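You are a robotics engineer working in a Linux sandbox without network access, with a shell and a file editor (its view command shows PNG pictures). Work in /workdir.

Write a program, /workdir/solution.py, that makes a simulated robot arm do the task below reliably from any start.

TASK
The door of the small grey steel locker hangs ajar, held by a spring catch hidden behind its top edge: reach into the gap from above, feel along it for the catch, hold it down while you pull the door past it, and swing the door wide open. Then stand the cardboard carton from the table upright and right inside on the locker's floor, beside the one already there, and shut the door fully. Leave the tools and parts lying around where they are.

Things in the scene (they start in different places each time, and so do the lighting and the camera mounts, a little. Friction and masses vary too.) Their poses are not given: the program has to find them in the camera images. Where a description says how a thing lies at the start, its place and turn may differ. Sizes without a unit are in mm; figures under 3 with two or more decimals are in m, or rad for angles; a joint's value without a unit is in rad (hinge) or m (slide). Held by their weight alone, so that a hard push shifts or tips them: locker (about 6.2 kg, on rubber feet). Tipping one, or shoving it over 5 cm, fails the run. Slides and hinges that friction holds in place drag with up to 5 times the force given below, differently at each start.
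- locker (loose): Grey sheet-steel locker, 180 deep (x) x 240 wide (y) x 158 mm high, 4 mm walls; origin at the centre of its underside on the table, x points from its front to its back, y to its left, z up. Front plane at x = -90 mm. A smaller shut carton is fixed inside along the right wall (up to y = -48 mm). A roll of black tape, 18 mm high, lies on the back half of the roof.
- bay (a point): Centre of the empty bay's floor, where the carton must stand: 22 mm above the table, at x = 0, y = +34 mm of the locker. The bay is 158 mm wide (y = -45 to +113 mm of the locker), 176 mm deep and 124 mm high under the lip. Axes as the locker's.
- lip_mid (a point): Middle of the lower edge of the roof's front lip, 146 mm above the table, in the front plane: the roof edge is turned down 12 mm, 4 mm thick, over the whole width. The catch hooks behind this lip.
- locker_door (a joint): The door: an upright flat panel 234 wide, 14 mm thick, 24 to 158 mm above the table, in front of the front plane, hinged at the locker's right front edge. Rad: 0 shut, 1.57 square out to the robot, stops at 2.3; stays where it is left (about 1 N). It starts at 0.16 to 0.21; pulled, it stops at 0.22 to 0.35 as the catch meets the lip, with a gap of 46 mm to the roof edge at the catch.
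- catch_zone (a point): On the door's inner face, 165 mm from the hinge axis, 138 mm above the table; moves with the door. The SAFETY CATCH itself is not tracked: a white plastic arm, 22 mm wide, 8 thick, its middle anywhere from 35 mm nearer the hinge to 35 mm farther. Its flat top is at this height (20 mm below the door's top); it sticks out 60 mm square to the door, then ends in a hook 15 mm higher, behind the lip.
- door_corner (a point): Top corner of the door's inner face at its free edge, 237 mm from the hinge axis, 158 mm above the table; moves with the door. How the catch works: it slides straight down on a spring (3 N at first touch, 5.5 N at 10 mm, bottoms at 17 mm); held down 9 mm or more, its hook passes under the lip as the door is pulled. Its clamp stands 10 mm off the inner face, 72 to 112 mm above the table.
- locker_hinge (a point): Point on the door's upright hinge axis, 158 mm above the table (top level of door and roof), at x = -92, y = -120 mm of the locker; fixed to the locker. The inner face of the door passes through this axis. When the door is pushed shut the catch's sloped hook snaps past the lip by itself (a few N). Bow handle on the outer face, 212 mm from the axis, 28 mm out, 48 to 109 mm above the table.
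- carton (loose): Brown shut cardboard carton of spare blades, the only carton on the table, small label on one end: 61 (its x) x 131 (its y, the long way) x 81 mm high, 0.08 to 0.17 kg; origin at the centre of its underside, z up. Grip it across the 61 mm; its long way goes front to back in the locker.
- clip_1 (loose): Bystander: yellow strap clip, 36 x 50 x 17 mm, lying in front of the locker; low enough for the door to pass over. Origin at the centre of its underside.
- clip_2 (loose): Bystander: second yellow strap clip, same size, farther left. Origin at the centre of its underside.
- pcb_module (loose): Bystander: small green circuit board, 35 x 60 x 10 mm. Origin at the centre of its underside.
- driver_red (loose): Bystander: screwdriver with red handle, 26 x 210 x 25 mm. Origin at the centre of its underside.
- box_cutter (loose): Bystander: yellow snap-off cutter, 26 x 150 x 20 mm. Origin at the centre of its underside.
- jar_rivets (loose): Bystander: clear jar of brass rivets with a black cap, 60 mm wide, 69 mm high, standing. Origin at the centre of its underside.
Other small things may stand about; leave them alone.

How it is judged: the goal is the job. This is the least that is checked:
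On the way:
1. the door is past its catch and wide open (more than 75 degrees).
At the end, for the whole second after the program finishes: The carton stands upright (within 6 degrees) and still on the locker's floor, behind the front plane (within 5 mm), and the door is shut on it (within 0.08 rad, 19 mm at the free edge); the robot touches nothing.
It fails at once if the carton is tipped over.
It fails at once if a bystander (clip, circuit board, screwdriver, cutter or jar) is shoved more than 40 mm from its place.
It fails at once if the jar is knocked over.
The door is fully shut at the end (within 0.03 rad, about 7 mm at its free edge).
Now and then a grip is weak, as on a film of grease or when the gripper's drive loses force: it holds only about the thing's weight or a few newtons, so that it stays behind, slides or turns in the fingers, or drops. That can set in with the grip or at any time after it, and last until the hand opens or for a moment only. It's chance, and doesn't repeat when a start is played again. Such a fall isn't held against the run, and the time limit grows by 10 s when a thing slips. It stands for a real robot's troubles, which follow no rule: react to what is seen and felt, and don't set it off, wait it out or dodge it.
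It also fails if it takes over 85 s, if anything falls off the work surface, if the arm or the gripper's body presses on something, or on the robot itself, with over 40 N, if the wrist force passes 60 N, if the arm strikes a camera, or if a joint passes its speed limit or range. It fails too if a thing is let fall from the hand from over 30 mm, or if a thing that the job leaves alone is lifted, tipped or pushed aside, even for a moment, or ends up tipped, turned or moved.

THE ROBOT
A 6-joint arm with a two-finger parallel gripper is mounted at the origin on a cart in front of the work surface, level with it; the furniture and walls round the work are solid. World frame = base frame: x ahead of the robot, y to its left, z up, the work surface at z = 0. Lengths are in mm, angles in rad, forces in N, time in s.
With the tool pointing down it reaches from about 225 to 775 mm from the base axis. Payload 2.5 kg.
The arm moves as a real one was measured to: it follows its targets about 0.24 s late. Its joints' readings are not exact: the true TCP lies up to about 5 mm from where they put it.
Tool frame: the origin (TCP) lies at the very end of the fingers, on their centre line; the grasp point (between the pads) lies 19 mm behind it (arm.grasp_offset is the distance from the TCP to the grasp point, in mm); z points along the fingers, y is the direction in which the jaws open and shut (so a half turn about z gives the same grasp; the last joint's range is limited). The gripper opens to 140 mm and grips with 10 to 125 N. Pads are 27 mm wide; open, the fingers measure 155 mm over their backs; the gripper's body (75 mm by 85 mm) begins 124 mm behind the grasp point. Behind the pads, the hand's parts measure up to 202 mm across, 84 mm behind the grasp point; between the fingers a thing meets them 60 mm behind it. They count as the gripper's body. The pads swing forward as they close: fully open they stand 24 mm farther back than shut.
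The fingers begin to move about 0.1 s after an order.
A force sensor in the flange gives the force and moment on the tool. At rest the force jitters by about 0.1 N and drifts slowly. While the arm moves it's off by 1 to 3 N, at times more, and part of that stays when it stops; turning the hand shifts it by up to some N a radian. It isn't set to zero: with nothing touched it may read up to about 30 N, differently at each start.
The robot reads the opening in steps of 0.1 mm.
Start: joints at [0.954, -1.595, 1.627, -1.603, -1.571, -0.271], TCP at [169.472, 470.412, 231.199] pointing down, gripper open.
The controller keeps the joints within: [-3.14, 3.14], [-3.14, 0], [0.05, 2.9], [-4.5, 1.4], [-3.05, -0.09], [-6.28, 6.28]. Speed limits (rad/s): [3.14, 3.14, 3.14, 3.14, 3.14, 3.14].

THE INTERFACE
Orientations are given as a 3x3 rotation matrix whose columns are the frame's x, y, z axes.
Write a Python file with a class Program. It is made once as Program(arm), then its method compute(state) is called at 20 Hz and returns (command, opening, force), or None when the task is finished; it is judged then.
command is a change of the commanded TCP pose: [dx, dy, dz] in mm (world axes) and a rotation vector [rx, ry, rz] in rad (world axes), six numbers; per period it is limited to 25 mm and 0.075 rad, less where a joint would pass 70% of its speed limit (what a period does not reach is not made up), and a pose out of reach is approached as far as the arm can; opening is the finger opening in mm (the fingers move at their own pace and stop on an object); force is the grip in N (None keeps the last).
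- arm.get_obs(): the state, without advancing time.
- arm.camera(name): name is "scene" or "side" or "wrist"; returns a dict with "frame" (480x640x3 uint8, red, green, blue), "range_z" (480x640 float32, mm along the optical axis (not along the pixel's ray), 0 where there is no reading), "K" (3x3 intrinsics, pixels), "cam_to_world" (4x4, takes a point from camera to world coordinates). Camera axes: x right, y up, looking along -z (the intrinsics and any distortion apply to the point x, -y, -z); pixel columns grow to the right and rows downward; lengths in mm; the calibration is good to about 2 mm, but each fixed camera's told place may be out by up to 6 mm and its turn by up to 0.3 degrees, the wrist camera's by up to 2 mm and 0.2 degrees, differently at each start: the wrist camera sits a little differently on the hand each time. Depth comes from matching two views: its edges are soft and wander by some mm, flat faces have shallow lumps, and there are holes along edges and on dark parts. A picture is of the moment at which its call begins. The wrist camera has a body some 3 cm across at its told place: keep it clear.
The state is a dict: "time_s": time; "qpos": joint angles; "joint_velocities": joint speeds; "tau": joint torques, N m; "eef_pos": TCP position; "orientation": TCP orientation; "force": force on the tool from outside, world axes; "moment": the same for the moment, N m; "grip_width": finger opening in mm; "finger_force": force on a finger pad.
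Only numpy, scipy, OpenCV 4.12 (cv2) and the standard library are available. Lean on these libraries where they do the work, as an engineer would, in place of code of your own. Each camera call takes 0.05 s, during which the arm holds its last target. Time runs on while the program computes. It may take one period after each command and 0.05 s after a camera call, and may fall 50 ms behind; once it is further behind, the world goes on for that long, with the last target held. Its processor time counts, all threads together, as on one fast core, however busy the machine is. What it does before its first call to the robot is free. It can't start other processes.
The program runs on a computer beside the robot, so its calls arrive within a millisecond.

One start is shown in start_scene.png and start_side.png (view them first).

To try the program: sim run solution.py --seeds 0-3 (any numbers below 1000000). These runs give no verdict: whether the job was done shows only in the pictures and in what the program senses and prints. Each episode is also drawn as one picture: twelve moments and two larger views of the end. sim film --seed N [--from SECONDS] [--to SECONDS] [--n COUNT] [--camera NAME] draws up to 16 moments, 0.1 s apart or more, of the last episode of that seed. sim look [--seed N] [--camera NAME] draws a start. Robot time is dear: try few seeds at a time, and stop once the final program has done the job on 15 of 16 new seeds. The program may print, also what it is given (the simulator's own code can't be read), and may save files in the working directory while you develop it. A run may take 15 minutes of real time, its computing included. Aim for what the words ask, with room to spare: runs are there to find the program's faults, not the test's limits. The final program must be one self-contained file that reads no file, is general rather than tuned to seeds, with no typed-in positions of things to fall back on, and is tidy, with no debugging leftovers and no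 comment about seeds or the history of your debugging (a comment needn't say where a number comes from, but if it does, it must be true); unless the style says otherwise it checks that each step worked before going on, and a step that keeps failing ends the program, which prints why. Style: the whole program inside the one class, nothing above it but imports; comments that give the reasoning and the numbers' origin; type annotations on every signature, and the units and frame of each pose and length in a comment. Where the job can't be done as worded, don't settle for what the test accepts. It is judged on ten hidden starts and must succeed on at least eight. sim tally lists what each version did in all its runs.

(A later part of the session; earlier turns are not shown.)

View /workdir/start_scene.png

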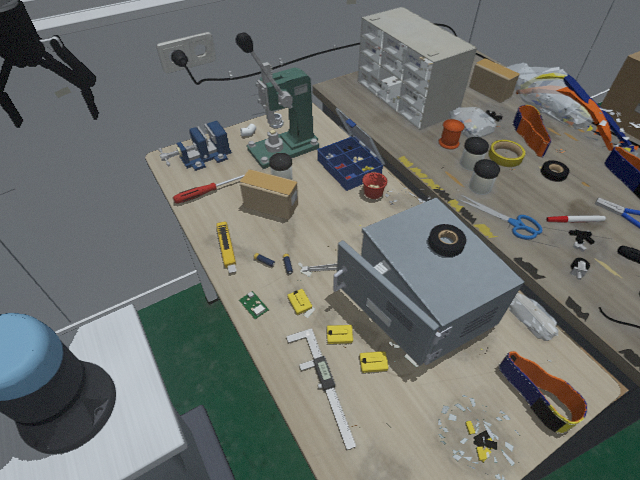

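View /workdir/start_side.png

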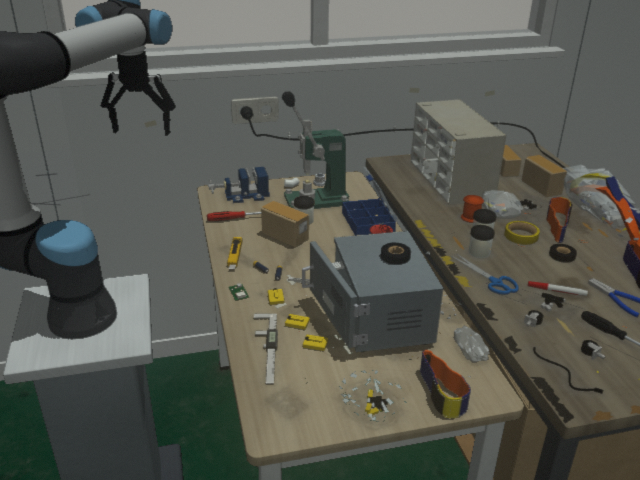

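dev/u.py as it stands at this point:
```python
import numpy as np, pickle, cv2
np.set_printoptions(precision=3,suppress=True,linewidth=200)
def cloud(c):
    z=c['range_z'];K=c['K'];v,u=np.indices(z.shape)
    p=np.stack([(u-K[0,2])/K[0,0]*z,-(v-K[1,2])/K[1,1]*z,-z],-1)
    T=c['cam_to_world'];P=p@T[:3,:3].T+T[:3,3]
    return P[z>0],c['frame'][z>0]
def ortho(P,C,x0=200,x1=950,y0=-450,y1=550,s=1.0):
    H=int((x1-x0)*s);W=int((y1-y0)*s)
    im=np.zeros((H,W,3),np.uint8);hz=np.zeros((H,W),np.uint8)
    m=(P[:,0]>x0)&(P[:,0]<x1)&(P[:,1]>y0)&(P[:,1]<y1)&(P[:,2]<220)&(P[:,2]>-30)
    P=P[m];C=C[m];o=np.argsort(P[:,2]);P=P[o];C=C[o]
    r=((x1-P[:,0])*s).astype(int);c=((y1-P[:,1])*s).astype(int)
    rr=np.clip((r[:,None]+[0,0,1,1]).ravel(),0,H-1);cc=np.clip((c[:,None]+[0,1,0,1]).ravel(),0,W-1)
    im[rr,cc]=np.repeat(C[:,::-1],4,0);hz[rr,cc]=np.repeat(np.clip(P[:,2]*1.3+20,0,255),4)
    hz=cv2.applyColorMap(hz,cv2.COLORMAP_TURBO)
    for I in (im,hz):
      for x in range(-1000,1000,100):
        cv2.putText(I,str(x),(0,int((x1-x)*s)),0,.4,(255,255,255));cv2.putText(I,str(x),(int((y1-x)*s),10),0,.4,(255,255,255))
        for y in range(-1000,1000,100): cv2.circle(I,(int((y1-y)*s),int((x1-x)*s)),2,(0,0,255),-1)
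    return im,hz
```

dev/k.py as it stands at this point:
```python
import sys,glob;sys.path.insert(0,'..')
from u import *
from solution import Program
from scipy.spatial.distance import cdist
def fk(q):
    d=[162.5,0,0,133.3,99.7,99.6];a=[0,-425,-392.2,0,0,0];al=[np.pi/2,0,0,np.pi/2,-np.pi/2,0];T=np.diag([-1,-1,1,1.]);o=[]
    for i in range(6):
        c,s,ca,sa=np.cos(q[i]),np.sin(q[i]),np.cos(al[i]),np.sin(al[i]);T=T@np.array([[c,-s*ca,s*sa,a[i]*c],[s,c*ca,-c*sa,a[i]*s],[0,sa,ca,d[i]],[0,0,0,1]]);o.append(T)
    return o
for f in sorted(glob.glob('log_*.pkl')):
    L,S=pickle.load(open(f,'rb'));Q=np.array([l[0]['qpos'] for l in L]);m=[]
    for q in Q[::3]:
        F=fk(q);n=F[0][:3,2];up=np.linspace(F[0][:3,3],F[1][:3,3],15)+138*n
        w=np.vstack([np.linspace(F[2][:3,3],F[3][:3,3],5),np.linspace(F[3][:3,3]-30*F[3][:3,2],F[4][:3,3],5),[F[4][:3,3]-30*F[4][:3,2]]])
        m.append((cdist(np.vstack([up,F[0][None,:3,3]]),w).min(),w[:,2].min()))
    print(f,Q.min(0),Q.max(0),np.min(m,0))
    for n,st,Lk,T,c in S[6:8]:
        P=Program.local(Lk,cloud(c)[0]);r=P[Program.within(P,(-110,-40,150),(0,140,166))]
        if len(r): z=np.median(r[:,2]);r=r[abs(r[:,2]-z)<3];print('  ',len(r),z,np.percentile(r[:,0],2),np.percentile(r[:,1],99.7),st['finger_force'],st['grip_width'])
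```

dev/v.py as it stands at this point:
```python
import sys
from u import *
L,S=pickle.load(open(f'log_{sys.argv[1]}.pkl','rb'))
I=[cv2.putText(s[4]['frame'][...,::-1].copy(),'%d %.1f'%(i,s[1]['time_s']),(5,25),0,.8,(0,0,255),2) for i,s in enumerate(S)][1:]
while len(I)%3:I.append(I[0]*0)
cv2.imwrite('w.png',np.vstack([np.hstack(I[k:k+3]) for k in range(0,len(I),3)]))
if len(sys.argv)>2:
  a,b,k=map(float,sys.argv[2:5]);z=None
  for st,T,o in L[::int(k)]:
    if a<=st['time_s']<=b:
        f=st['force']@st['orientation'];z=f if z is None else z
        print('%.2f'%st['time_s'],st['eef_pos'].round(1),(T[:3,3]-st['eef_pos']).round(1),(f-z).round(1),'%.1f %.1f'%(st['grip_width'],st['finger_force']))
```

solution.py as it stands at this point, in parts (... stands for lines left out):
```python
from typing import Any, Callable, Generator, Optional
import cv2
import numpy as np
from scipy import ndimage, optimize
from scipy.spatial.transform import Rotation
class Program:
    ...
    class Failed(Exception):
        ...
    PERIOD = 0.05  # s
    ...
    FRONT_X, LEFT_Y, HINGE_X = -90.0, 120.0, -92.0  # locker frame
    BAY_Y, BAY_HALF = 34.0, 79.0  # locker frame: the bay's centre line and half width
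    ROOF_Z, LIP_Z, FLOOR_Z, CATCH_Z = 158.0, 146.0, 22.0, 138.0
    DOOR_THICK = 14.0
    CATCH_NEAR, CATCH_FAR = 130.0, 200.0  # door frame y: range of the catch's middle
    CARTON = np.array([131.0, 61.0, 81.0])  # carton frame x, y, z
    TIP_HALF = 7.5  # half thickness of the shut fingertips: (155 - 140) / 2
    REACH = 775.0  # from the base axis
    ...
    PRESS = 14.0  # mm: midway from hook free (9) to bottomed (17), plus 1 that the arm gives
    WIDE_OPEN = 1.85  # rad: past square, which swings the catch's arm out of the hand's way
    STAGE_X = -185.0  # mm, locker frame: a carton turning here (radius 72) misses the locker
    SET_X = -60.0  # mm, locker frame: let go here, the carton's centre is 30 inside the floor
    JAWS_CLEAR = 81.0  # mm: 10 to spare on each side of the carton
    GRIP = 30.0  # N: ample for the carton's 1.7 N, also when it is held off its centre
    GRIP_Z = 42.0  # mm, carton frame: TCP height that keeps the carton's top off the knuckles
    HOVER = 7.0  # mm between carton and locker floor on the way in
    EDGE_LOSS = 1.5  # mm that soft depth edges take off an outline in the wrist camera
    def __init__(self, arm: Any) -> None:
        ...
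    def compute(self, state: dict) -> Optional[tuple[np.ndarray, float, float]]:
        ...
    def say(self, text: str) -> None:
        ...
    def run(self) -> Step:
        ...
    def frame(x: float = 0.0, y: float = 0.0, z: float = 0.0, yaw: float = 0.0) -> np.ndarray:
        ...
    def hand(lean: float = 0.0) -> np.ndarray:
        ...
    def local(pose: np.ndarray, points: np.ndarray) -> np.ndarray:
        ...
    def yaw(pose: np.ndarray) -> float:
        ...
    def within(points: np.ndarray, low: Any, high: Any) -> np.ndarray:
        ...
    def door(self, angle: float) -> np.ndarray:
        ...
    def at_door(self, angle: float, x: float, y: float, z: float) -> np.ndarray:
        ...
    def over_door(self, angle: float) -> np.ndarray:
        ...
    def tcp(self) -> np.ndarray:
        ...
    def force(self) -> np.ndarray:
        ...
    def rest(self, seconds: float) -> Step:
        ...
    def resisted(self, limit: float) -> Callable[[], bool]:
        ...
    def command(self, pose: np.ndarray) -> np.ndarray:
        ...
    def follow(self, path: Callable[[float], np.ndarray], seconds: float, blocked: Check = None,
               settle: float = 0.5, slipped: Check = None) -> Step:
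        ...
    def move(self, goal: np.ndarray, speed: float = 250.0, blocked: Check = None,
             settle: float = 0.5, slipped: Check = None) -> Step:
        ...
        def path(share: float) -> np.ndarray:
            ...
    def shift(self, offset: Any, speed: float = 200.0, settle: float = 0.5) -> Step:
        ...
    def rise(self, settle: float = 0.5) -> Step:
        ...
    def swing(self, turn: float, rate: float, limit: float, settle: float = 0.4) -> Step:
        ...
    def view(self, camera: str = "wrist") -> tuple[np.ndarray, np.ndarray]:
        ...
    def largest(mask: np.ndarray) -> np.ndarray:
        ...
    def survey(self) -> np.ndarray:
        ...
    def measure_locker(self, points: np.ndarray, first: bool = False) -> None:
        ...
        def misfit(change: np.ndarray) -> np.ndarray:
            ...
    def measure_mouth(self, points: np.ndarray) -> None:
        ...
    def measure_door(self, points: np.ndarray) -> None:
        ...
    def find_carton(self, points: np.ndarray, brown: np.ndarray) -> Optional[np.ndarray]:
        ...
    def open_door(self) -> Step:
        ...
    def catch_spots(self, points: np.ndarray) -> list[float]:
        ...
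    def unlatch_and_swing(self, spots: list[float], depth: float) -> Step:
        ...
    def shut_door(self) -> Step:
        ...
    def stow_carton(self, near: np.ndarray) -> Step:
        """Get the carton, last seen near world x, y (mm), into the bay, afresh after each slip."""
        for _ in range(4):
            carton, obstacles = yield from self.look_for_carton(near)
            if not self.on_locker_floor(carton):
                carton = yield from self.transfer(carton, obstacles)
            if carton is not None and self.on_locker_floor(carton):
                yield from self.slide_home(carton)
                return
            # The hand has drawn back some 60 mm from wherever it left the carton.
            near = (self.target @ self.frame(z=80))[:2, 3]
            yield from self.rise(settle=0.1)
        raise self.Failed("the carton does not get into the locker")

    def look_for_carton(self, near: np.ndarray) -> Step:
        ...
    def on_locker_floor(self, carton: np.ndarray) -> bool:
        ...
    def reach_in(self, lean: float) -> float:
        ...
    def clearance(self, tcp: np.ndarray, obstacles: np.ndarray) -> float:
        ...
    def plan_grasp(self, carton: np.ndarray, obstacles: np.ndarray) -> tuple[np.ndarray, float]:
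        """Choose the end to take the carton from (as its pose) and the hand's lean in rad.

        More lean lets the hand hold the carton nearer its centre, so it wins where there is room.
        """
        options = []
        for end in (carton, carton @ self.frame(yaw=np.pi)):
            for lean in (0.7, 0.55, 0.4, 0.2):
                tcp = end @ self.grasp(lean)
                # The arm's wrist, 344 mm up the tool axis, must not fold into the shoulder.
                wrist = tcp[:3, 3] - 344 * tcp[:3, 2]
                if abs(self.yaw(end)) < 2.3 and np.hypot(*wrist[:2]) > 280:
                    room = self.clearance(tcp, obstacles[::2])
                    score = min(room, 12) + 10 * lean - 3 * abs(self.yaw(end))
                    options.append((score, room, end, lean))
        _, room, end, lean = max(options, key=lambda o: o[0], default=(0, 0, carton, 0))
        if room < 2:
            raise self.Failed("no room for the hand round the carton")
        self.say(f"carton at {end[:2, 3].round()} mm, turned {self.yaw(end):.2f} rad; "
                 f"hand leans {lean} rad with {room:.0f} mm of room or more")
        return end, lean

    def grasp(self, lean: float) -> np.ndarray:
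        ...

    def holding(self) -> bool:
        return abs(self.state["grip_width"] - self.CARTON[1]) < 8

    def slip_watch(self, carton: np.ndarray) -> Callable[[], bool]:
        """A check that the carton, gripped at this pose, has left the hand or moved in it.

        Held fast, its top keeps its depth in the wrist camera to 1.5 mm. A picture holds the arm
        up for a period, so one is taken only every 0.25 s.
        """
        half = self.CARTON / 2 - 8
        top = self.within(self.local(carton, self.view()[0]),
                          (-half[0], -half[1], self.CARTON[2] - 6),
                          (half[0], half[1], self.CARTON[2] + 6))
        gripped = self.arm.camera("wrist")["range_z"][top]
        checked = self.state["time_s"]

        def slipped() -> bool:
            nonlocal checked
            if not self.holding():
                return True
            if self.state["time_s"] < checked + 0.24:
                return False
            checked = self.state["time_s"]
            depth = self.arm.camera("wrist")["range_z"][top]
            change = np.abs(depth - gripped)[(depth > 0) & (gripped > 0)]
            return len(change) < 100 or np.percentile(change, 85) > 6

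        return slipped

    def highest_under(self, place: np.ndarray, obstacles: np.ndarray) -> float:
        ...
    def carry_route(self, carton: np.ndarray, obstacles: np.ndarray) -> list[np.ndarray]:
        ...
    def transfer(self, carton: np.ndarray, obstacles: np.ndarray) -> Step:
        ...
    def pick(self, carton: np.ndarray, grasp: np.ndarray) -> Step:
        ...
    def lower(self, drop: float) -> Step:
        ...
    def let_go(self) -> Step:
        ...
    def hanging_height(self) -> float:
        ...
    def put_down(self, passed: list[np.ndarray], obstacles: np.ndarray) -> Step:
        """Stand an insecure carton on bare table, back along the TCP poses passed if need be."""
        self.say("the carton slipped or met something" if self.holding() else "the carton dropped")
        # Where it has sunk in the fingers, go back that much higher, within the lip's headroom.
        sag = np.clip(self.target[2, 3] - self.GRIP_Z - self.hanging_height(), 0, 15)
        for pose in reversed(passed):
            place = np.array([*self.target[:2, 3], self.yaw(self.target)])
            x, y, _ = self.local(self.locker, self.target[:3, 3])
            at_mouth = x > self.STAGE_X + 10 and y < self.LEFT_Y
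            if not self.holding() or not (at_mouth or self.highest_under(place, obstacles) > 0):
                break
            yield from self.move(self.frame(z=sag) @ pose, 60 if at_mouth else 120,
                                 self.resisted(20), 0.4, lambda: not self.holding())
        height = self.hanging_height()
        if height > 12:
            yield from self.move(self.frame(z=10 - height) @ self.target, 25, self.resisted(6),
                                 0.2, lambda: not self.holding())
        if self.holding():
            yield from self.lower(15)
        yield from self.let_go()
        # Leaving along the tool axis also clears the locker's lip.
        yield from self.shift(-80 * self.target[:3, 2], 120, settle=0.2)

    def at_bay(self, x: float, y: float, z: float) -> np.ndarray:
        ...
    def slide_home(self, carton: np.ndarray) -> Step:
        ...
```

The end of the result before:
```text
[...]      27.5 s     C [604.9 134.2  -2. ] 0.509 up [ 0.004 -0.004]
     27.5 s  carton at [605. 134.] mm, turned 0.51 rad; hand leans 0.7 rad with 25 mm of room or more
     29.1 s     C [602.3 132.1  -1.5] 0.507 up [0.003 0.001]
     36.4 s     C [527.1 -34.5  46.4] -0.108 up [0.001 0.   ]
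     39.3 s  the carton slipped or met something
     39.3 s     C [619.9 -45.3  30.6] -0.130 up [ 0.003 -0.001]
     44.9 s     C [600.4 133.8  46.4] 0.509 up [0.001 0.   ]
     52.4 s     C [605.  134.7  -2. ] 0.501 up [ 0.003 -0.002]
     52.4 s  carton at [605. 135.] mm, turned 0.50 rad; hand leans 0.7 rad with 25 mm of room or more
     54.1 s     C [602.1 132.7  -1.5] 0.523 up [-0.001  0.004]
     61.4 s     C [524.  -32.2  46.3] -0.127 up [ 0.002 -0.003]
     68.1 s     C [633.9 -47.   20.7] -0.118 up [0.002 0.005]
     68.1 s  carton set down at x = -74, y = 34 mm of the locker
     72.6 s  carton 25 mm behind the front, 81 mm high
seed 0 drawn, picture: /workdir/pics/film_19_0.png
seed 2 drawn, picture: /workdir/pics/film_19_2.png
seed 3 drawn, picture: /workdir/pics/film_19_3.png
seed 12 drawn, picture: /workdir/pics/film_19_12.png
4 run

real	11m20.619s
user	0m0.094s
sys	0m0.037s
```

```bash
cd /workdir; python3 - <<'E'
s=open('solution.py').read()
s=s.replace("change = np.abs(depth - gripped)[(","change = (depth - gripped)[(")
s=s.replace('''to 1.5 mm. A picture holds the arm
        up for a period, so one is taken only every 0.25 s.''','''to 1.5 mm; slipping, it sinks away
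        (what comes nearer is the roof, hiding it). A picture holds the arm up for a period, so
        one is taken only every 0.25 s.''')
open('solution.py','w').write(s)
E
cd dev; cat > pk.py <<'E'
import sys
from u import *
from scipy.ndimage import median_filter
L,S=pickle.load(open(f'log_{sys.argv[1]}.pkl','rb'))
F=np.array([l[0]['force']@l[0]['orientation'] for l in L]);d=F-median_filter(F,(81,1));n=np.linalg.norm(d,axis=1)
for i in np.where(n>9)[0]: st,T,o=L[i];print('%.2f'%st['time_s'],st['eef_pos'].round(1),(T[:3,3]-st['eef_pos']).round(1),d[i].round(1),round(o),round(st['grip_width']))
E
python3 pk.py 0.31
```

View /workdir/pics/film_19_0.png

```text
42.51 [ 596.9 -116.8   59.2] [-0.6  0.2 -3.7] [  6.3  -1.3 -14.7] 30 60
42.56 [ 597.4 -117.    58.8] [-1.1  0.4 -1.8] [  9.1  -1.5 -21.8] 30 60
42.61 [ 597.8 -117.1   58.7] [-1.5  0.5 -0.1] [ 10.   -1.4 -24.9] 30 60
42.66 [ 598.  -117.2   58.7] [-1.6  0.5  1.6] [  9.7  -1.4 -24.7] 30 60
42.71 [ 597.8 -117.1   58.8] [-1.5  0.5  1.6] [  9.2  -0.3 -15.5] 30 60
43.51 [ 596.7 -116.7   59.2] [-0.4  0.1 -1.3] [ 3.  -0.6 -8.7] 30 60
43.56 [ 596.9 -116.8   59.2] [-0.6  0.2 -0.8] [  3.4  -0.9 -10.5] 30 60
43.61 [ 597.  -116.8   59.1] [-0.7  0.2 -0.3] [  3.8  -1.2 -11. ] 30 60
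43.66 [ 597.  -116.8   59.1] [-0.7  0.2  0.1] [  3.8  -1.  -10.5] 30 60
55.22 [ 589.9 -116.8   64.9] [-0.5  0.2 -3.6] [  4.3  -0.6 -11.6] 30 60
55.27 [ 590.  -116.8   63.9] [-0.7  0.3 -1.1] [  3.5  -0.7 -10.8] 30 60
55.32 [ 590.  -116.8   63. ] [-0.7  0.3  1.4] [  3.4  -0.5 -11.6] 30 60
55.37 [ 590.  -116.9   62.7] [-0.7  0.3  3.5] [  3.3  -0.5 -10. ] 30 60
56.47 [ 589.9 -116.8   62.8] [-0.6  0.2 -0.7] [ 2.4 -1.1 -8.7] 30 60
56.52 [ 590.  -116.8   62.7] [-0.7  0.2  0. ] [ 3.2 -1.1 -9.6] 30 60
56.57 [ 590.  -116.8   62.7] [-0.7  0.2  0.6] [ 3.3 -1.  -9.4] 30 60
76.78 [ 577.5 -117.1   59.1] [-0.6  0.2 -3.6] [  5.   -1.4 -13.9] 30 60
76.83 [ 577.9 -117.2   58.4] [-0.9  0.3 -1.4] [  5.8  -2.4 -15.1] 30 60
76.88 [ 578.  -117.2   57.7] [-1.   0.3  0.8] [  5.2  -2.  -15. ] 30 60
76.92 [ 578.  -117.2   57.5] [-1.   0.3  2.8] [  6.   -2.3 -16.5] 30 60
76.97 [ 577.9 -117.2   57.6] [-1.   0.3  2.7] [ 6.3 -1.  -7.2] 30 60
77.92 [ 577.5 -117.1   57.9] [-0.5  0.1 -0.6] [ 3.2 -1.3 -9.9] 30 60
77.97 [ 577.6 -117.1   57.8] [-0.6  0.2  0. ] [  3.3  -1.4 -10.6] 30 60
78.03 [ 577.6 -117.1   57.8] [-0.6  0.2  0.5] [ 3.  -1.2 -9.9] 30 60
```

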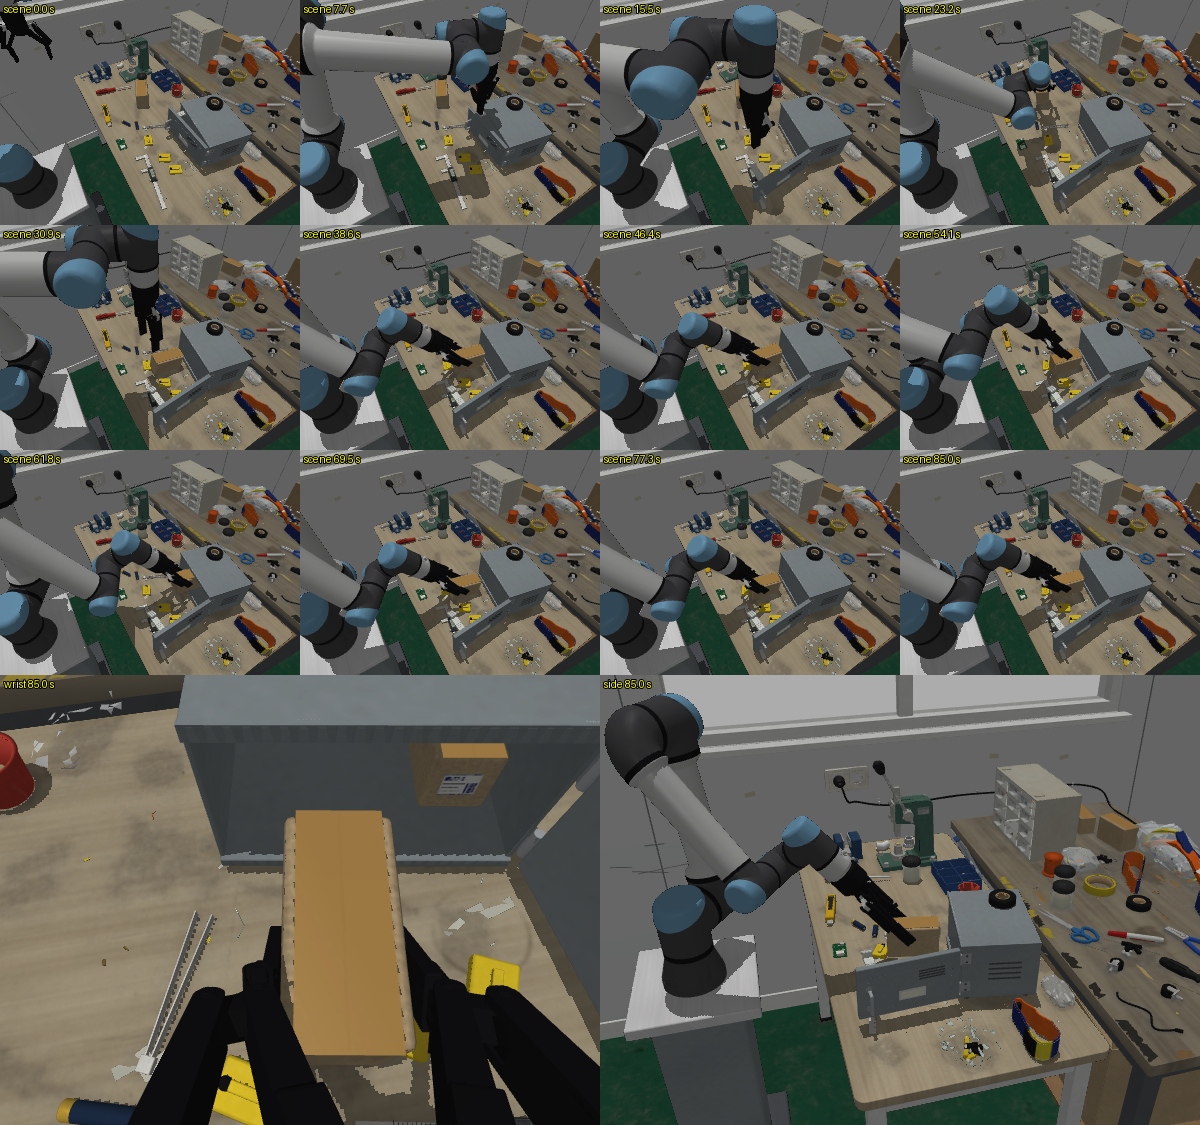

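```bash
cd /workdir; python3 - <<'E'
s=open('solution.py').read()
def rep(a,b):
    global s
    assert s.count(a)==1,a
    s=s.replace(a,b)
rep('''        # Where it has sunk in''','''
        def beneath() -> float:
            return self.highest_under(np.r_[self.target[:2, 3], self.yaw(self.target)], obstacles)

        # Where it has sunk in''')
rep('''            place = np.array([*self.target[:2, 3], self.yaw(self.target)])
''','')
rep("self.highest_under(place, obstacles) > 0","beneath() > 0")
rep("        height = self.hanging_height()\n","        height = self.hanging_height() - beneath()\n")
rep("drawn back some 60 mm from wherever","drawn back some 80 mm from wherever")
open('solution.py','w').write(s)
E
cat solution.py dev/dbg.txt dev/inj.txt > dev/inj.py; time sim run dev/inj.py --seeds 0,2,9 | grep -v '   [CL] '
```

```text
seed 0: ran (65.08 s, 0.17 s of it while the program computed)
  peaks (forces smoothed over 0.04 s; joint_speed as a share of its limit): {'wrist_N': 17.89, 'joint_speed': 0.5}
  printed:
      4.2 s  locker at [ 711. -159.] mm, turned -0.18 rad, door at 0.181 rad
      9.2 s  felt 6.5 N at 195 mm from the hinge
     14.7 s  door pulled to 1.80 rad
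     17.4 s  carton at [586. 233.] mm, turned 1.12 rad; hand leans 0.7 rad with 25 mm of room or more
     27.1 s  INJECT 12
     27.8 s  the carton dropped
     31.3 s  carton at [535. -73.] mm, turned -0.11 rad; hand leans 0.7 rad with 25 mm of room or more
     45.6 s  carton set down at x = -60, y = 35 mm of the locker
     49.8 s  carton 24 mm behind the front, 81 mm high
     63.7 s  door pushed to -0.001 rad
     63.7 s  done
    log 4.06
seed 2: ran (69.49 s, 0.29 s of it while the program computed)
  peaks (forces smoothed over 0.04 s; joint_speed as a share of its limit): {'wrist_N': 15.01, 'joint_speed': 0.61}
  printed:
      4.2 s  locker at [ 701. -163.] mm, turned -0.15 rad, door at 0.172 rad
      9.4 s  felt 7.0 N at 175 mm from the hinge
     15.0 s  door pulled to 1.80 rad
     17.6 s  carton at [518. 199.] mm, turned 1.36 rad; hand leans 0.7 rad with 25 mm of room or more
     30.6 s  INJECT 12
     31.3 s  the carton dropped
     34.9 s  carton at [ 594. -116.] mm, turned -0.10 rad; hand leans 0.7 rad with 25 mm of room or more
     49.9 s  carton set down at x = -60, y = 34 mm of the locker
     54.1 s  carton 23 mm behind the front, 81 mm high
     68.1 s  door pushed to -0.002 rad
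     68.1 s  done
    log 0.31
seed 9: ran (87.6 s, 0.3 s of it while the program computed)
  peaks (forces smoothed over 0.04 s; joint_speed as a share of its limit): {'wrist_N': 20.28, 'joint_speed': 0.52}
  printed:
      3.9 s  locker at [ 733. -167.] mm, turned 0.13 rad, door at 0.164 rad
      9.6 s  felt 6.9 N at 161 mm from the hinge
     15.1 s  door pulled to 1.79 rad
     18.1 s  carton at [577. 230.] mm, turned 2.16 rad; hand leans 0.7 rad with 25 mm of room or more
     24.8 s  INJECT 6
     25.5 s  the carton slipped or met something
     32.2 s  carton at [578. 230.] mm, turned 2.17 rad; hand leans 0.7 rad with 25 mm of room or more
     39.7 s  the carton slipped or met something
     48.2 s  carton at [578. 230.] mm, turned 2.16 rad; hand leans 0.7 rad with 25 mm of room or more
     68.0 s  carton set down at x = -60, y = 35 mm of the locker
     72.3 s  carton 26 mm behind the front, 81 mm high
     86.2 s  door pushed to 0.004 rad
     86.2 s  done
    log 3.64
seed 0 drawn, picture: /workdir/pics/film_22_0.png
seed 2 drawn, picture: /workdir/pics/film_22_2.png
seed 9 drawn, picture: /workdir/pics/film_22_9.png
3 run

real	8m43.254s
user	0m0.059s
sys	0m0.019s
```

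```bash
cd /workdir/dev; python3 pk.py 3.64; python3 v.py 3.64 38 43 2; python3 k.py | grep log
```

View /workdir/pics/film_22_9.png

```text
26.36 [575.9 228.7  70. ] [-0.1 -0.  -0.9] [ 4.7 -1.1 -8.4] 30 59
26.41 [575.9 228.7  69.9] [-0.1 -0.  -0.3] [  7.   -2.3 -11.5] 30 59
26.46 [576.  228.7  69.9] [-0.2 -0.   0.2] [  7.6  -2.7 -12.3] 30 59
26.51 [576.  228.7  69.9] [-0.2 -0.   0.6] [  7.2  -2.5 -11.2] 30 59
26.56 [575.9 228.7  70. ] [-0.1 -0.   0.6] [ 5.8 -2.  -8.8] 30 59
42.15 [577.1 228.1  42.7] [ 0.   0.  -2.1] [ 3.5 -2.4 -7.9] 30 60
42.20 [577.2 228.1  42.6] [-0.   0.  -1.4] [  8.   -5.5 -12.2] 30 60
42.25 [577.2 228.1  42.5] [-0.1  0.  -0.8] [ 11.2  -7.2 -16. ] 30 60
42.30 [577.2 228.1  42.5] [-0.1  0.  -0.1] [ 12.3  -7.  -17.4] 30 60
42.35 [577.2 228.1  42.5] [-0.1 -0.   0.5] [ 11.5  -7.3 -16. ] 30 60
42.40 [577.2 228.1  42.6] [-0.1  0.   0.4] [ 10.5  -6.4 -13.3] 30 60
42.45 [577.2 228.1  42.6] [-0.   0.   0.4] [ 8.1 -5.1 -9.9] 30 60
42.50 [577.2 228.1  42.7] [-0.   0.   0.3] [ 5.7 -3.4 -6.7] 30 60
65.60 [ 666.5 -140.2   63. ] [-0.3  0.  -1.5] [ 3.1 -1.5 -8.5] 30 60
65.65 [ 666.7 -140.3   63. ] [-0.5  0.1 -1.1] [  4.1  -1.8 -10.3] 30 60
65.70 [ 666.8 -140.3   63. ] [-0.6  0.1 -0.6] [  4.2  -2.  -11.1] 30 60
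65.75 [ 666.8 -140.3   63. ] [-0.6  0.1 -0. ] [  4.2  -1.8 -10.9] 30 60
65.80 [ 666.8 -140.3   63. ] [-0.6  0.1 -0.1] [ 3.9 -1.3 -9.3] 30 60
83.65 [ 613.7 -126.8  131. ] [1.8 0.6 0. ] [ 0.9  7.5 -4.9] 0 0
83.70 [ 613.8 -126.8  131. ] [1.4 0.5 0. ] [ 0.5  9.9 -5.8] 0 0
83.75 [ 613.9 -126.7  131. ] [1.  0.4 0. ] [ 0.2 12.1 -6.6] 0 0
83.80 [ 613.9 -126.7  131. ] [0.6 0.3 0. ] [ 0.3 13.2 -6.9] 0 0
83.85 [ 613.9 -126.7  131. ] [0.3 0.2 0. ] [ 0.4 12.9 -6.8] 0 0
83.90 [ 613.9 -126.7  131. ] [0.3 0.2 0. ] [ 0.2 12.2 -6.1] 0 0
83.95 [ 613.8 -126.8  131. ] [0.4 0.3 0. ] [ 0.4 11.  -5.3] 0 0
84.00 [ 613.8 -126.8  131. ] [ 0.4  0.3 -0. ] [ 0.4  9.9 -4.6] 0 0
84.05 [ 613.7 -126.8  131. ] [0.5 0.3 0. ] [ 0.9  9.  -4. ] 0 0
38.02 [577.1 228.   37.6] [ 0.  0. -0.] [0. 0. 0.] 61.0 0.4
38.12 [577.1 228.   37.7] [-0.   0.  -0.1] [ 0.2  0.2 -1.1] 60.3 30.3
38.23 [577.1 228.   37.6] [-0.1  0.  -0.1] [ 0.2  0.3 -1. ] 60.3 30.3
38.33 [577.1 228.   37.7] [-0.1  0.  -0.1] [ 0.4  0.3 -1.1] 60.3 30.3
38.52 [577.1 228.1  37.7] [-0.1 -0.   1.4] [ 0.3  0.2 -1.1] 60.3 30.3
38.62 [577.1 228.   37.7] [-0.   0.   5.9] [-1.2  0.5  1.3] 60.6 21.9
38.77 [577.  228.1  39.4] [ 0.1  0.  11. ] [-1.5  0.3  1.4] 60.7 10.9
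38.88 [577.  228.1  42.1] [ 0.1 -0.  16.7] [-1.4  0.5  2.6] 60.7 9.9
39.02 [577.1 228.1  49. ] [ 0.   0.1 18.7] [-1.2  0.7  1.6] 60.2 33.4
39.12 [577.1 228.   54.7] [ 0.1  0.1 17.4] [-2.3  1.   2.2] 60.2 33.4
39.27 [577.3 228.1  64.7] [-0.1  0.   7.4] [-1.8  0.3  1.9] 60.2 33.4
39.38 [577.3 228.1  68.5] [-0.1  0.   3.6] [-1.4  0.1  1.9] 60.2 33.4
39.48 [577.2 228.1  70.4] [-0.1  0.   1.7] [-0.9 -0.1  1.8] 60.2 33.4
39.58 [577.2 228.1  71.3] [-0.   0.   0.8] [-1.1 -0.1  2.3] 60.2 33.4
39.67 [577.1 228.1  71.7] [0.  0.  0.2] [-1.5 -0.5  1.9] 60.2 33.4
39.95 [577.1 228.1  71.9] [ 0.   0.  -1.4] [-1.4 -0.2  2.3] 60.2 33.4
40.05 [577.1 228.1  71.7] [ 0.   0.  -3.8] [-1.5 -0.2  2.4] 60.2 33.4
40.15 [577.2 228.1  70.8] [-0.   0.  -6.3] [-1.  -0.7  1.4] 60.2 33.4
40.25 [577.2 228.1  69.1] [-0.1  0.  -8.2] [-1.  -0.3  1.4] 60.2 33.4
40.35 [577.2 228.1  66.4] [-0.  0. -9.] [-0.4 -0.7  1.1] 60.2 33.4
40.45 [577.2 228.1  63.3] [-0.   0.  -8.5] [-0.4 -0.4  0.8] 60.2 33.4
40.55 [577.1 228.1  60.1] [ 0.   0.  -6.7] [-1.2  0.9  1.8] 60.2 33.4
40.65 [577.1 228.1  57.2] [ 0.  0. -4.] [-1.7 -0.1  1.8] 60.2 33.4
40.75 [577.1 228.1  55.2] [ 0.  0. -2.] [-1.9  0.1  1.7] 60.2 33.4
40.85 [577.1 228.1  54.1] [ 0.1  0.  -0.9] [-2.1  0.2  2.2] 60.2 33.4
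40.95 [577.1 228.1  53.6] [ 0.   0.  -0.6] [-2.2  0.1  1.6] 60.2 33.4
41.05 [577.1 228.1  53.3] [ 0.   0.  -0.8] [-1.9 -0.5  1.6] 60.2 33.4
41.15 [577.1 228.1  53. ] [ 0.   0.  -1.3] [-1.7 -0.2  1.5] 60.2 33.4
41.25 [577.1 228.1  52.6] [ 0.   0.  -1.8] [-2.1 -0.2  1.5] 60.2 33.4
41.35 [577.1 228.1  52. ] [ 0.   0.  -2.4] [-2.1 -0.3  2.1] 60.2 33.4
41.45 [577.1 228.1  51.2] [ 0.   0.  -2.8] [-1.4  0.   2. ] 60.2 33.4
41.55 [577.1 228.1  50.3] [ 0.   0.  -3.2] [-1.3  0.3  2. ] 60.2 33.4
41.65 [577.1 228.1  49.2] [ 0.   0.  -3.5] [-1.4  0.3  2. ] 60.2 33.4
41.75 [577.1 228.1  48. ] [ 0.   0.  -3.6] [-1.1 -0.6  2.3] 60.2 33.4
41.85 [577.1 228.1  46.7] [ 0.   0.  -3.7] [-1.2  0.4  1.5] 60.2 33.4
41.95 [577.1 228.1  45.3] [ 0.   0.  -3.5] [-1.1 -0.2  1.5] 60.2 33.4
42.05 [577.1 228.1  44. ] [ 0.   0.  -3.3] [-1.1 -0.4  1.9] 60.2 33.4
42.15 [577.1 228.1  42.7] [ 0.   0.  -2.1] [ 2.7 -2.7 -6.6] 60.2 34.3
42.25 [577.2 228.1  42.5] [-0.1  0.  -0.8] [ 10.4  -7.5 -14.7] 60.2 34.8
42.35 [577.2 228.1  42.5] [-0.1 -0.   0.5] [ 10.7  -7.6 -14.6] 60.2 34.8
42.45 [577.2 228.1  42.6] [-0.   0.   0.4] [ 7.1 -5.3 -8.5] 60.2 34.3
42.55 [577.1 228.1  42.7] [ 0.  -0.   0.3] [ 2.8 -2.8 -2.6] 60.2 33.8
42.65 [577.1 228.2  42.8] [ 0.  -0.   0.2] [ 0.6 -1.1  0.4] 60.2 33.6
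42.75 [577.1 228.2  42.8] [ 0.  -0.   0.2] [-0.2 -0.7  1.3] 60.2 33.5
42.85 [577.2 228.2  42.9] [-0.  -0.   0.1] [ 0.  -0.2  0.8] 64.7 0.0
42.95 [577.2 228.2  43. ] [-0. -0.  0.] [-0.1 -0.4  0.9] 69.4 0.0
log_0.31.pkl [-0.908 -1.915  1.173 -3.806 -1.572 -1.715] [ 0.954 -1.218  2.592 -1.446 -0.872  1.406] [185.337 153.838]
log_0.86.pkl [-0.754 -2.006  1.276 -3.167 -1.579 -1.146] [ 0.954 -1.355  2.605 -1.468 -0.963  1.237] [172.846 232.911]
log_3.50.pkl [-0.885 -1.911  1.2   -3.144 -1.575 -1.143] [ 0.954 -1.3    2.541 -1.45  -0.935  1.239] [192.769 233.161]
log_3.64.pkl [-0.886 -1.781  0.95  -3.036 -1.573 -2.479] [ 0.954 -0.949  2.412 -1.012 -0.874  1.13 ] [233.516 239.318]
log_4.06.pkl [-0.885 -2.125  1.111 -3.287 -1.573 -1.27 ] [ 0.954 -1.256  2.546 -1.425 -0.89   1.477] [192.008 223.99 ]
log_4.75.pkl [-0.917 -1.79   1.15  -3.122 -2.269 -1.278] [ 0.954 -1.128  2.556 -1.435 -0.971  1.808] [191.491 241.69 ]
log_9.11.pkl [-0.743 -1.927  1.164 -3.336 -2.183 -0.807] [ 0.954 -1.116  2.562 -1.44  -1.4    1.62 ] [192.426 220.845]
```

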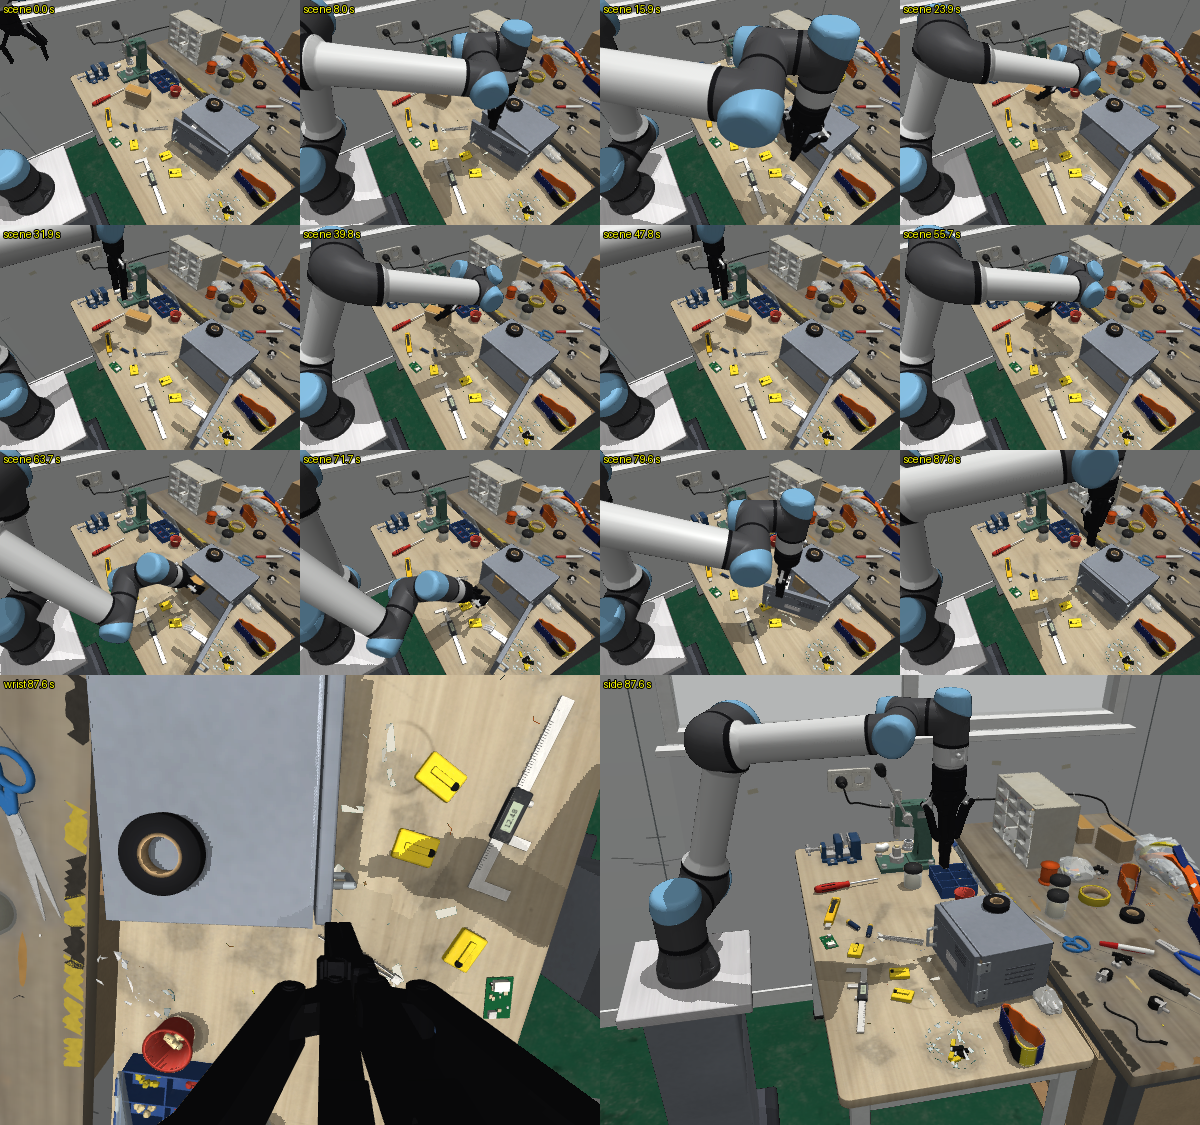

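```bash
cd /workdir; python3 - <<'E'
s=open('solution.py').read()
def rep(a,b):
    global s
    assert s.count(a)==1,a
    s=s.replace(a,b)
rep('''must not fold into the shoulder.
''','''must neither fold into the shoulder
                # nor hang down to the open door.
''')
rep("np.hypot(*wrist[:2]) > 280:","np.hypot(*wrist[:2]) > 280 and wrist[2] > 280:")
open('solution.py','w').write(s)
E
cat solution.py - > dev/blind.py <<'E'

_P=Program
class Program(_P):
    def catch_spots(s,p): return super().catch_spots(p)[-5:]
    def run(s):
        s.survey(); yield from s.open_door()
E
sim run dev/blind.py --seeds 1,9; awk 'length>100' solution.py; sed -n '1,80p;375,600p' solution.py
```

```text
seed 1: ran (26.45 s)
  peaks (forces smoothed over 0.04 s; joint_speed as a share of its limit): {'wrist_N': 8.54, 'joint_speed': 0.38}
  printed:
      3.8 s  locker at [696. -24.] mm, turned 0.19 rad, door at 0.187 rad
      8.7 s  felt 0.7 N at 200 mm from the hinge
     12.2 s  felt -0.1 N at 182 mm from the hinge
     15.8 s  felt 0.3 N at 165 mm from the hinge
     19.4 s  felt 6.5 N at 148 mm from the hinge
     25.1 s  door pulled to 1.76 rad
     25.1 s  done
seed 9: ran (19.4 s)
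  peaks (forces smoothed over 0.04 s; joint_speed as a share of its limit): {'wrist_N': 7.27, 'joint_speed': 0.39}
  printed:
      3.9 s  locker at [ 733. -167.] mm, turned 0.13 rad, door at 0.164 rad
      8.9 s  felt 0.6 N at 200 mm from the hinge
     12.6 s  felt 6.6 N at 182 mm from the hinge
     18.1 s  door pulled to 1.79 rad
     18.1 s  done
seed 1 drawn, picture: /workdir/pics/film_24_1.png
seed 9 drawn, picture: /workdir/pics/film_24_9.png
2 run
from typing import Any, Callable, Generator, Optional

import cv2
import numpy as np
from scipy import ndimage, optimize
from scipy.spatial.transform import Rotation


class Program:
    """Unlatch and open the locker, stand the carton in it, and shut the door.

    The shut fingertips work the catch and the door from above. The hand is too tall to follow
    the carton under the roof, so it leans back, stands the carton on the front of the locker's
    floor, and slides it the rest of the way with the fingertips.

    Units are mm, rad, N and s. A pose is a 4x4 matrix, in the world frame unless said otherwise.
      locker frame: as in the task (centre of the underside, x to the back, y to the left).
      door frame:   on the hinge axis at table level, y along the door, x out of its inner face.
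      carton frame: centre of the underside, z up, and x the LONG way, away from the hand.
    Each step is a generator that yields one TCP command per control period.
    """

    class Failed(Exception):
        """A step did not work and cannot be put right."""

    Step = Generator[np.ndarray, None, Any]
    Check = Optional[Callable[[], bool]]

    PERIOD = 0.05  # s

    # Sizes given by the task, mm; heights are above the table.
    FRONT_X, LEFT_Y, HINGE_X = -90.0, 120.0, -92.0  # locker frame
    BAY_Y, BAY_HALF = 34.0, 79.0  # locker frame: the bay's centre line and half width
    ROOF_Z, LIP_Z, FLOOR_Z, CATCH_Z = 158.0, 146.0, 22.0, 138.0
    DOOR_THICK = 14.0
    CATCH_NEAR, CATCH_FAR = 130.0, 200.0  # door frame y: range of the catch's middle
    CARTON = np.array([131.0, 61.0, 81.0])  # carton frame x, y, z
    TIP_HALF = 7.5  # half thickness of the shut fingertips: (155 - 140) / 2
    REACH = 775.0  # from the base axis

    # Choices.
    PRESS = 14.0  # mm: midway from hook free (9) to bottomed (17), plus 1 that the arm gives
    WIDE_OPEN = 1.85  # rad: past square, which swings the catch's arm out of the hand's way
    STAGE_X = -185.0  # mm, locker frame: a carton turning here (radius 72) misses the locker
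    SET_X = -60.0  # mm, locker frame: let go here, the carton's centre is 30 inside the floor
    JAWS_CLEAR = 81.0  # mm: 10 to spare on each side of the carton
    GRIP = 30.0  # N: ample for the carton's 1.7 N, also when it is held off its centre
    GRIP_Z = 42.0  # mm, carton frame: TCP height that keeps the carton's top off the knuckles
    HOVER = 7.0  # mm between carton and locker floor on the way in
    EDGE_LOSS = 1.5  # mm that soft depth edges take off an outline in the wrist camera

    def __init__(self, arm: Any) -> None:
        self.arm = arm
        self.state = arm.get_obs()
        self.target = self.tcp()  # commanded TCP pose
        self.opening = 0.0  # commanded jaw opening, mm
        self.locker = np.eye(4)  # locker pose, as last measured
        self.door_angle = 0.0  # rad, as last measured
        self.tall = np.empty((0, 3))  # world points, mm, of things that the wrist could strike
        self.job = self.run()

    def compute(self, state: dict) -> Optional[tuple[np.ndarray, float, float]]:
        self.state = state
        try:
            return next(self.job), self.opening, self.GRIP
        except StopIteration:
            self.say("done")
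        except self.Failed as reason:
            self.say(f"giving up: {reason}")
        return None

    def say(self, text: str) -> None:
        print(f"{self.state['time_s']:5.1f} s  {text}")

    def run(self) -> Step:
        carton_near = self.survey()
        yield from self.open_door()
        from_above = self.locker
        yield from self.stow_carton(carton_near)
        self.locker = from_above  # the hand points down again, with the errors it had then
    def unlatch_and_swing(self, spots: list[float], depth: float) -> Step:
        """Feel for the catch at spots, hold it depth mm down, and pull the door wide open."""
        # Enter near the free edge, where the gap is 33 mm or more, to halfway down to the catch.
        entry, skim = 210.0, (self.ROOF_Z + self.CATCH_Z) / 2 - 1  # door frame y and z
        angle, off = self.door_angle, self.TIP_HALF + 9  # off: door frame x
        yield from self.move(self.at_door(angle, off, entry, self.ROOF_Z + 12), settle=0.3)
        if not (yield from self.move(self.at_door(angle, off, entry, skim), 35,
                                     self.resisted(8), 0.3)):
            self.say("the fingers missed the gap")
            return
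        for spot in spots:
            # Widen the gap at the spot to 38 mm: room to press, with the hook (46) still slack.
            angle = max(angle, 36 / spot)
            along = self.local(self.door(angle), self.target[:3, 3])[1]
            yield from self.move(self.at_door(angle, self.TIP_HALF, along, skim), 35,
                                 self.resisted(15), 0.3)
            yield from self.move(self.at_door(angle, self.TIP_HALF + 6, spot, skim), 80)
            free = yield from self.rest(0.15)
            yield from self.move(self.at_door(angle, self.TIP_HALF + 6, spot, self.CATCH_Z - depth),
                                 22, self.resisted(14), 0.4)
            spring = (free - (yield from self.rest(0.15)))[2]
            self.say(f"felt {spring:.1f} N at {spot:.0f} mm from the hinge")
            if spring > 3:  # the spring gives about 6 N at this depth
                break
        else:
            return
        # Slowly until the hook is 30 mm further out, well past the lip.
        past = 30 / spot
        if not (yield from self.swing(past, 0.15, 18, settle=0.1)):
            self.say("the hook is still caught")
            yield from self.swing(-0.04, 0.15, 30)
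            return
        # Come off the catch for the fast swing: the late arm cuts the curve and would drag on it.
        angle += past
        yield from self.move(self.at_door(angle, self.TIP_HALF + 9, spot, skim), 60, settle=0.1)
        yield from self.swing(self.WIDE_OPEN - angle, 0.6, 25)

    def shut_door(self) -> Step:
        # Push the outer face at door frame y = 175, z = 135: inboard of the handle and above it.
        touch, along, height = -self.DOOR_THICK - self.TIP_HALF, 175.0, 135.0
        self.opening = 0.0
        yield from self.rise(settle=0.1)
        for _ in range(3):
            yield from self.move(self.at_door(self.door_angle, touch - 18, along, self.ROOF_Z + 60))
            self.measure_door(self.view()[0])
            angle = self.door_angle
            if not (yield from self.move(self.at_door(angle, touch - 18, along, height), 70,
                                         self.resisted(10), 0.1)):
                self.say("the fingers came down on something")
                yield from self.rise()
                continue
            yield from self.move(self.at_door(angle, touch, along, height), 50, settle=0.1)
            # Briskly to where the hook nears the lip, gently while it snaps past, then a creep,
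            # aimed 7 mm beyond shut, until the locker is felt to stop the door.
            for goal, rate, limit in ((0.6, 0.65, 25), (0.035, 0.22, 22), (-0.04, 0.025, 8)):
                if goal < angle:
                    if not (yield from self.swing(goal - angle, rate, limit)):
                        break
                    angle = goal
            yield from self.shift(-10 * self.door(angle)[:3, 0], settle=0.2)
            yield from self.rise(settle=0.0)
            yield from self.move(self.over_door(angle), 150, settle=0.7)
            self.measure_door(self.view()[0])
            self.say(f"door pushed to {self.door_angle:.3f} rad")
            if self.door_angle < 0.015:  # half of what the task allows
                return
        raise self.Failed("the door does not shut")

    # ---------------------------------------------------------------- the carton

    def stow_carton(self, near: np.ndarray) -> Step:
        """Get the carton, last seen near world x, y (mm), into the bay, afresh after each slip."""
        for _ in range(4):
            carton, obstacles = yield from self.look_for_carton(near)
            if not self.on_locker_floor(carton):
                carton = yield from self.transfer(carton, obstacles)
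            if carton is not None and self.on_locker_floor(carton):
                yield from self.slide_home(carton)
                return
            # The hand has drawn back some 80 mm from wherever it left the carton.
            near = (self.target @ self.frame(z=80))[:2, 3]
            yield from self.rise(settle=0.1)
        raise self.Failed("the carton does not get into the locker")

    def look_for_carton(self, near: np.ndarray) -> Step:
        """Look down near world x, y; returns the carton's pose and all else as world points."""
        for back in (80, 150, 20):  # mm: the picture is centred ahead of the fingers
            yield from self.move(self.frame(near[0] - back, near[1], self.ROOF_Z + 70)
                                 @ self.hand(), settle=0.6)
            points, brown = self.view()
            carton = self.find_carton(points, brown)
            if carton is not None:
                points = points[::2, ::2]
                height = points[..., 2] - self.locker[2, 3]
                points = points[(height > 7) & (height < self.ROOF_Z + 30)]
                size = self.CARTON / (2, 2, 1) + 7
                own = self.within(self.local(carton, points), -size, size)
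                return carton, np.vstack([points[~own], self.tall])
        raise self.Failed("no upright carton in sight")

    def on_locker_floor(self, carton: np.ndarray) -> bool:
        """Whether the carton stands level on the bay's floor, lengthwise, its centre inside."""
        pose = np.linalg.inv(self.locker) @ carton
        return bool(self.within(pose[:3, 3], (self.FRONT_X, self.BAY_Y - 40, self.FLOOR_Z - 9),
                                (-self.FRONT_X, self.BAY_Y + 40, self.FLOOR_Z + 9))
                    and pose[2, 2] > np.cos(0.1) and abs(pose[1, 0]) < 0.3)

    def reach_in(self, lean: float) -> float:
        """How far (mm) behind the front plane the TCP may go with the hand leaning by lean rad.

        The knuckles stand 18.5 mm off the tool axis (from the wrist camera); 8 more are kept
        between them and the lip.
        """
        headroom = self.LIP_Z - (self.FLOOR_Z + self.HOVER + self.GRIP_Z)
        return (headroom * np.sin(lean) - 26.5) / np.cos(lean)

    def clearance(self, tcp: np.ndarray, obstacles: np.ndarray) -> float:
        """Least distance, mm, from world points to the open hand going to pose tcp and away."""
        jaw = self.JAWS_CLEAR / 2
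        # Tool frame boxes (centre, half size; mm), from the task's figures and depth pictures of
        # the hand: pads, fingers, linkage, body, camera, and a generous one for the arm's wrist.
        boxes = [((0, 0, -20), (14, jaw + 8, 20)), ((0, 0, -55), (14, jaw + 14, 15)),
                 ((0, 0, -130), (19, jaw + 31, 60)), ((0, 0, -195), (38, 45, 52)),
                 ((84, -22, -224), (25, 25, 25)), ((0, 0, -320), (65, 65, 80))]
        # It comes straight down, and leaves at carrying height toward the locker's front.
        offsets = [(0, 0, up) for up in (0, 35, 70, 110, 150)]
        offsets += [self.locker[:3, :3] @ (-out, 0, 45) for out in (40, 80)]
        swept = np.vstack([self.local(tcp, obstacles - offset) for offset in offsets])
        swept = swept[self.within(swept, (-100, -100, -430), (140, 100, 30))]
        return min(np.linalg.norm(np.maximum(np.abs(swept - centre) - half, 0), axis=1)
                   .min(initial=25.0) for centre, half in boxes)

    def plan_grasp(self, carton: np.ndarray, obstacles: np.ndarray) -> tuple[np.ndarray, float]:
        """Choose the end to take the carton from (as its pose) and the hand's lean in rad.

        More lean lets the hand hold the carton nearer its centre, so it wins where there is room.
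        """
        options = []
        for end in (carton, carton @ self.frame(yaw=np.pi)):
            for lean in (0.7, 0.55, 0.4, 0.2):
                tcp = end @ self.grasp(lean)
                # The arm's wrist, 344 mm up the tool axis, must neither fold into the shoulder
                # nor hang down to the open door.
                wrist = tcp[:3, 3] - 344 * tcp[:3, 2]
                if abs(self.yaw(end)) < 2.3 and np.hypot(*wrist[:2]) > 280 and wrist[2] > 280:
                    room = self.clearance(tcp, obstacles[::2])
                    score = min(room, 12) + 10 * lean - 3 * abs(self.yaw(end))
                    options.append((score, room, end, lean))
        _, room, end, lean = max(options, key=lambda o: o[0], default=(0, 0, carton, 0))
        if room < 2:
            raise self.Failed("no room for the hand round the carton")
        self.say(f"carton at {end[:2, 3].round()} mm, turned {self.yaw(end):.2f} rad; "
                 f"hand leans {lean} rad with {room:.0f} mm of room or more")
        return end, lean

    def grasp(self, lean: float) -> np.ndarray:
        """TCP pose in the carton frame, leaning by lean rad, that can take the carton to SET_X."""
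        along = self.FRONT_X + self.reach_in(lean) - self.SET_X
        return self.frame(along, 0, self.GRIP_Z) @ self.hand(lean)

    def holding(self) -> bool:
        return abs(self.state["grip_width"] - self.CARTON[1]) < 8

    def slip_watch(self, carton: np.ndarray) -> Callable[[], bool]:
        """A check that the carton, gripped at this pose, has left the hand or moved in it.

        Held fast, its top keeps its depth in the wrist camera to 1.5 mm; slipping, it sinks away
        (what comes nearer is the roof, hiding it). A picture holds the arm up for a period, so
        one is taken only every 0.25 s.
        """
        half = self.CARTON / 2 - 8
        top = self.within(self.local(carton, self.view()[0]),
                          (-half[0], -half[1], self.CARTON[2] - 6),
                          (half[0], half[1], self.CARTON[2] + 6))
        gripped = self.arm.camera("wrist")["range_z"][top]
        checked = self.state["time_s"]

        def slipped() -> bool:
            nonlocal checked
            if not self.holding():
                return True
            if self.state["time_s"] < checked + 0.24:
                return False
            checked = self.state["time_s"]
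            depth = self.arm.camera("wrist")["range_z"][top]
            change = (depth - gripped)[(depth > 0) & (gripped > 0)]
            return len(change) < 100 or np.percentile(change, 85) > 6

        return slipped

    def highest_under(self, place: np.ndarray, obstacles: np.ndarray) -> float:
        """Height, mm, of what is beneath a carton at place (world x, y in mm, and yaw), or 0.

        Things higher than the carton (the locker, its door) are gone round, not over.
        """
        size = self.CARTON / (2, 2, 1) + (8, 8, 0)
        under = self.local(self.frame(place[0], place[1], 0, place[2]), obstacles)
        return float(under[self.within(under, -size, size), 2].max(initial=0))

    def carry_route(self, carton: np.ndarray, obstacles: np.ndarray) -> list[np.ndarray]:
        """Carton poses that lead up, out from beside the locker, and across to face the bay."""
        # Places are world x, y (mm) and yaw.
        start = np.array([*carton[:2, 3], self.yaw(carton)])
        back = max(0.0, self.local(self.locker, carton[:3, 3])[0] - self.STAGE_X)
        out = start - back * self.locker[:3, 0]
        stage = self.locker @ self.frame(self.STAGE_X, self.BAY_Y)
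        end = np.array([*stage[:2, 3], self.yaw(stage)])
        # Low, so that a dropped carton lands upright, yet 25 mm over whatever it passes.
        size = np.array([-self.FRONT_X, self.LEFT_Y, self.ROOF_Z]) + 8
        loose = obstacles[~self.within(self.local(self.locker, obstacles), -size, size)]
        passed = [*np.linspace(start, out, 4), *np.linspace(out, end, 10)]
        height = 25 + max(self.FLOOR_Z, *(self.highest_under(place, loose) for place in passed))
        return [self.frame(x, y, height, yaw) for x, y, yaw in (start, out, end)]

    def transfer(self, carton: np.ndarray, obstacles: np.ndarray) -> Step:
        """Take the carton to the locker's floor; returns its pose as seen there, or None."""
        carton, lean = self.plan_grasp(carton, obstacles)
        grasp = self.grasp(lean)
        carton = yield from self.pick(carton, grasp)
        if carton is None:
            self.say("the grasp missed")
            yield from self.let_go()
            return None
        slipped = self.slip_watch(carton)
        route = [pose @ grasp for pose in self.carry_route(carton, obstacles)]
        for leg, (speed, settle) in enumerate(((60, 0.4), (140, 0.1), (140, 0.5))):
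```

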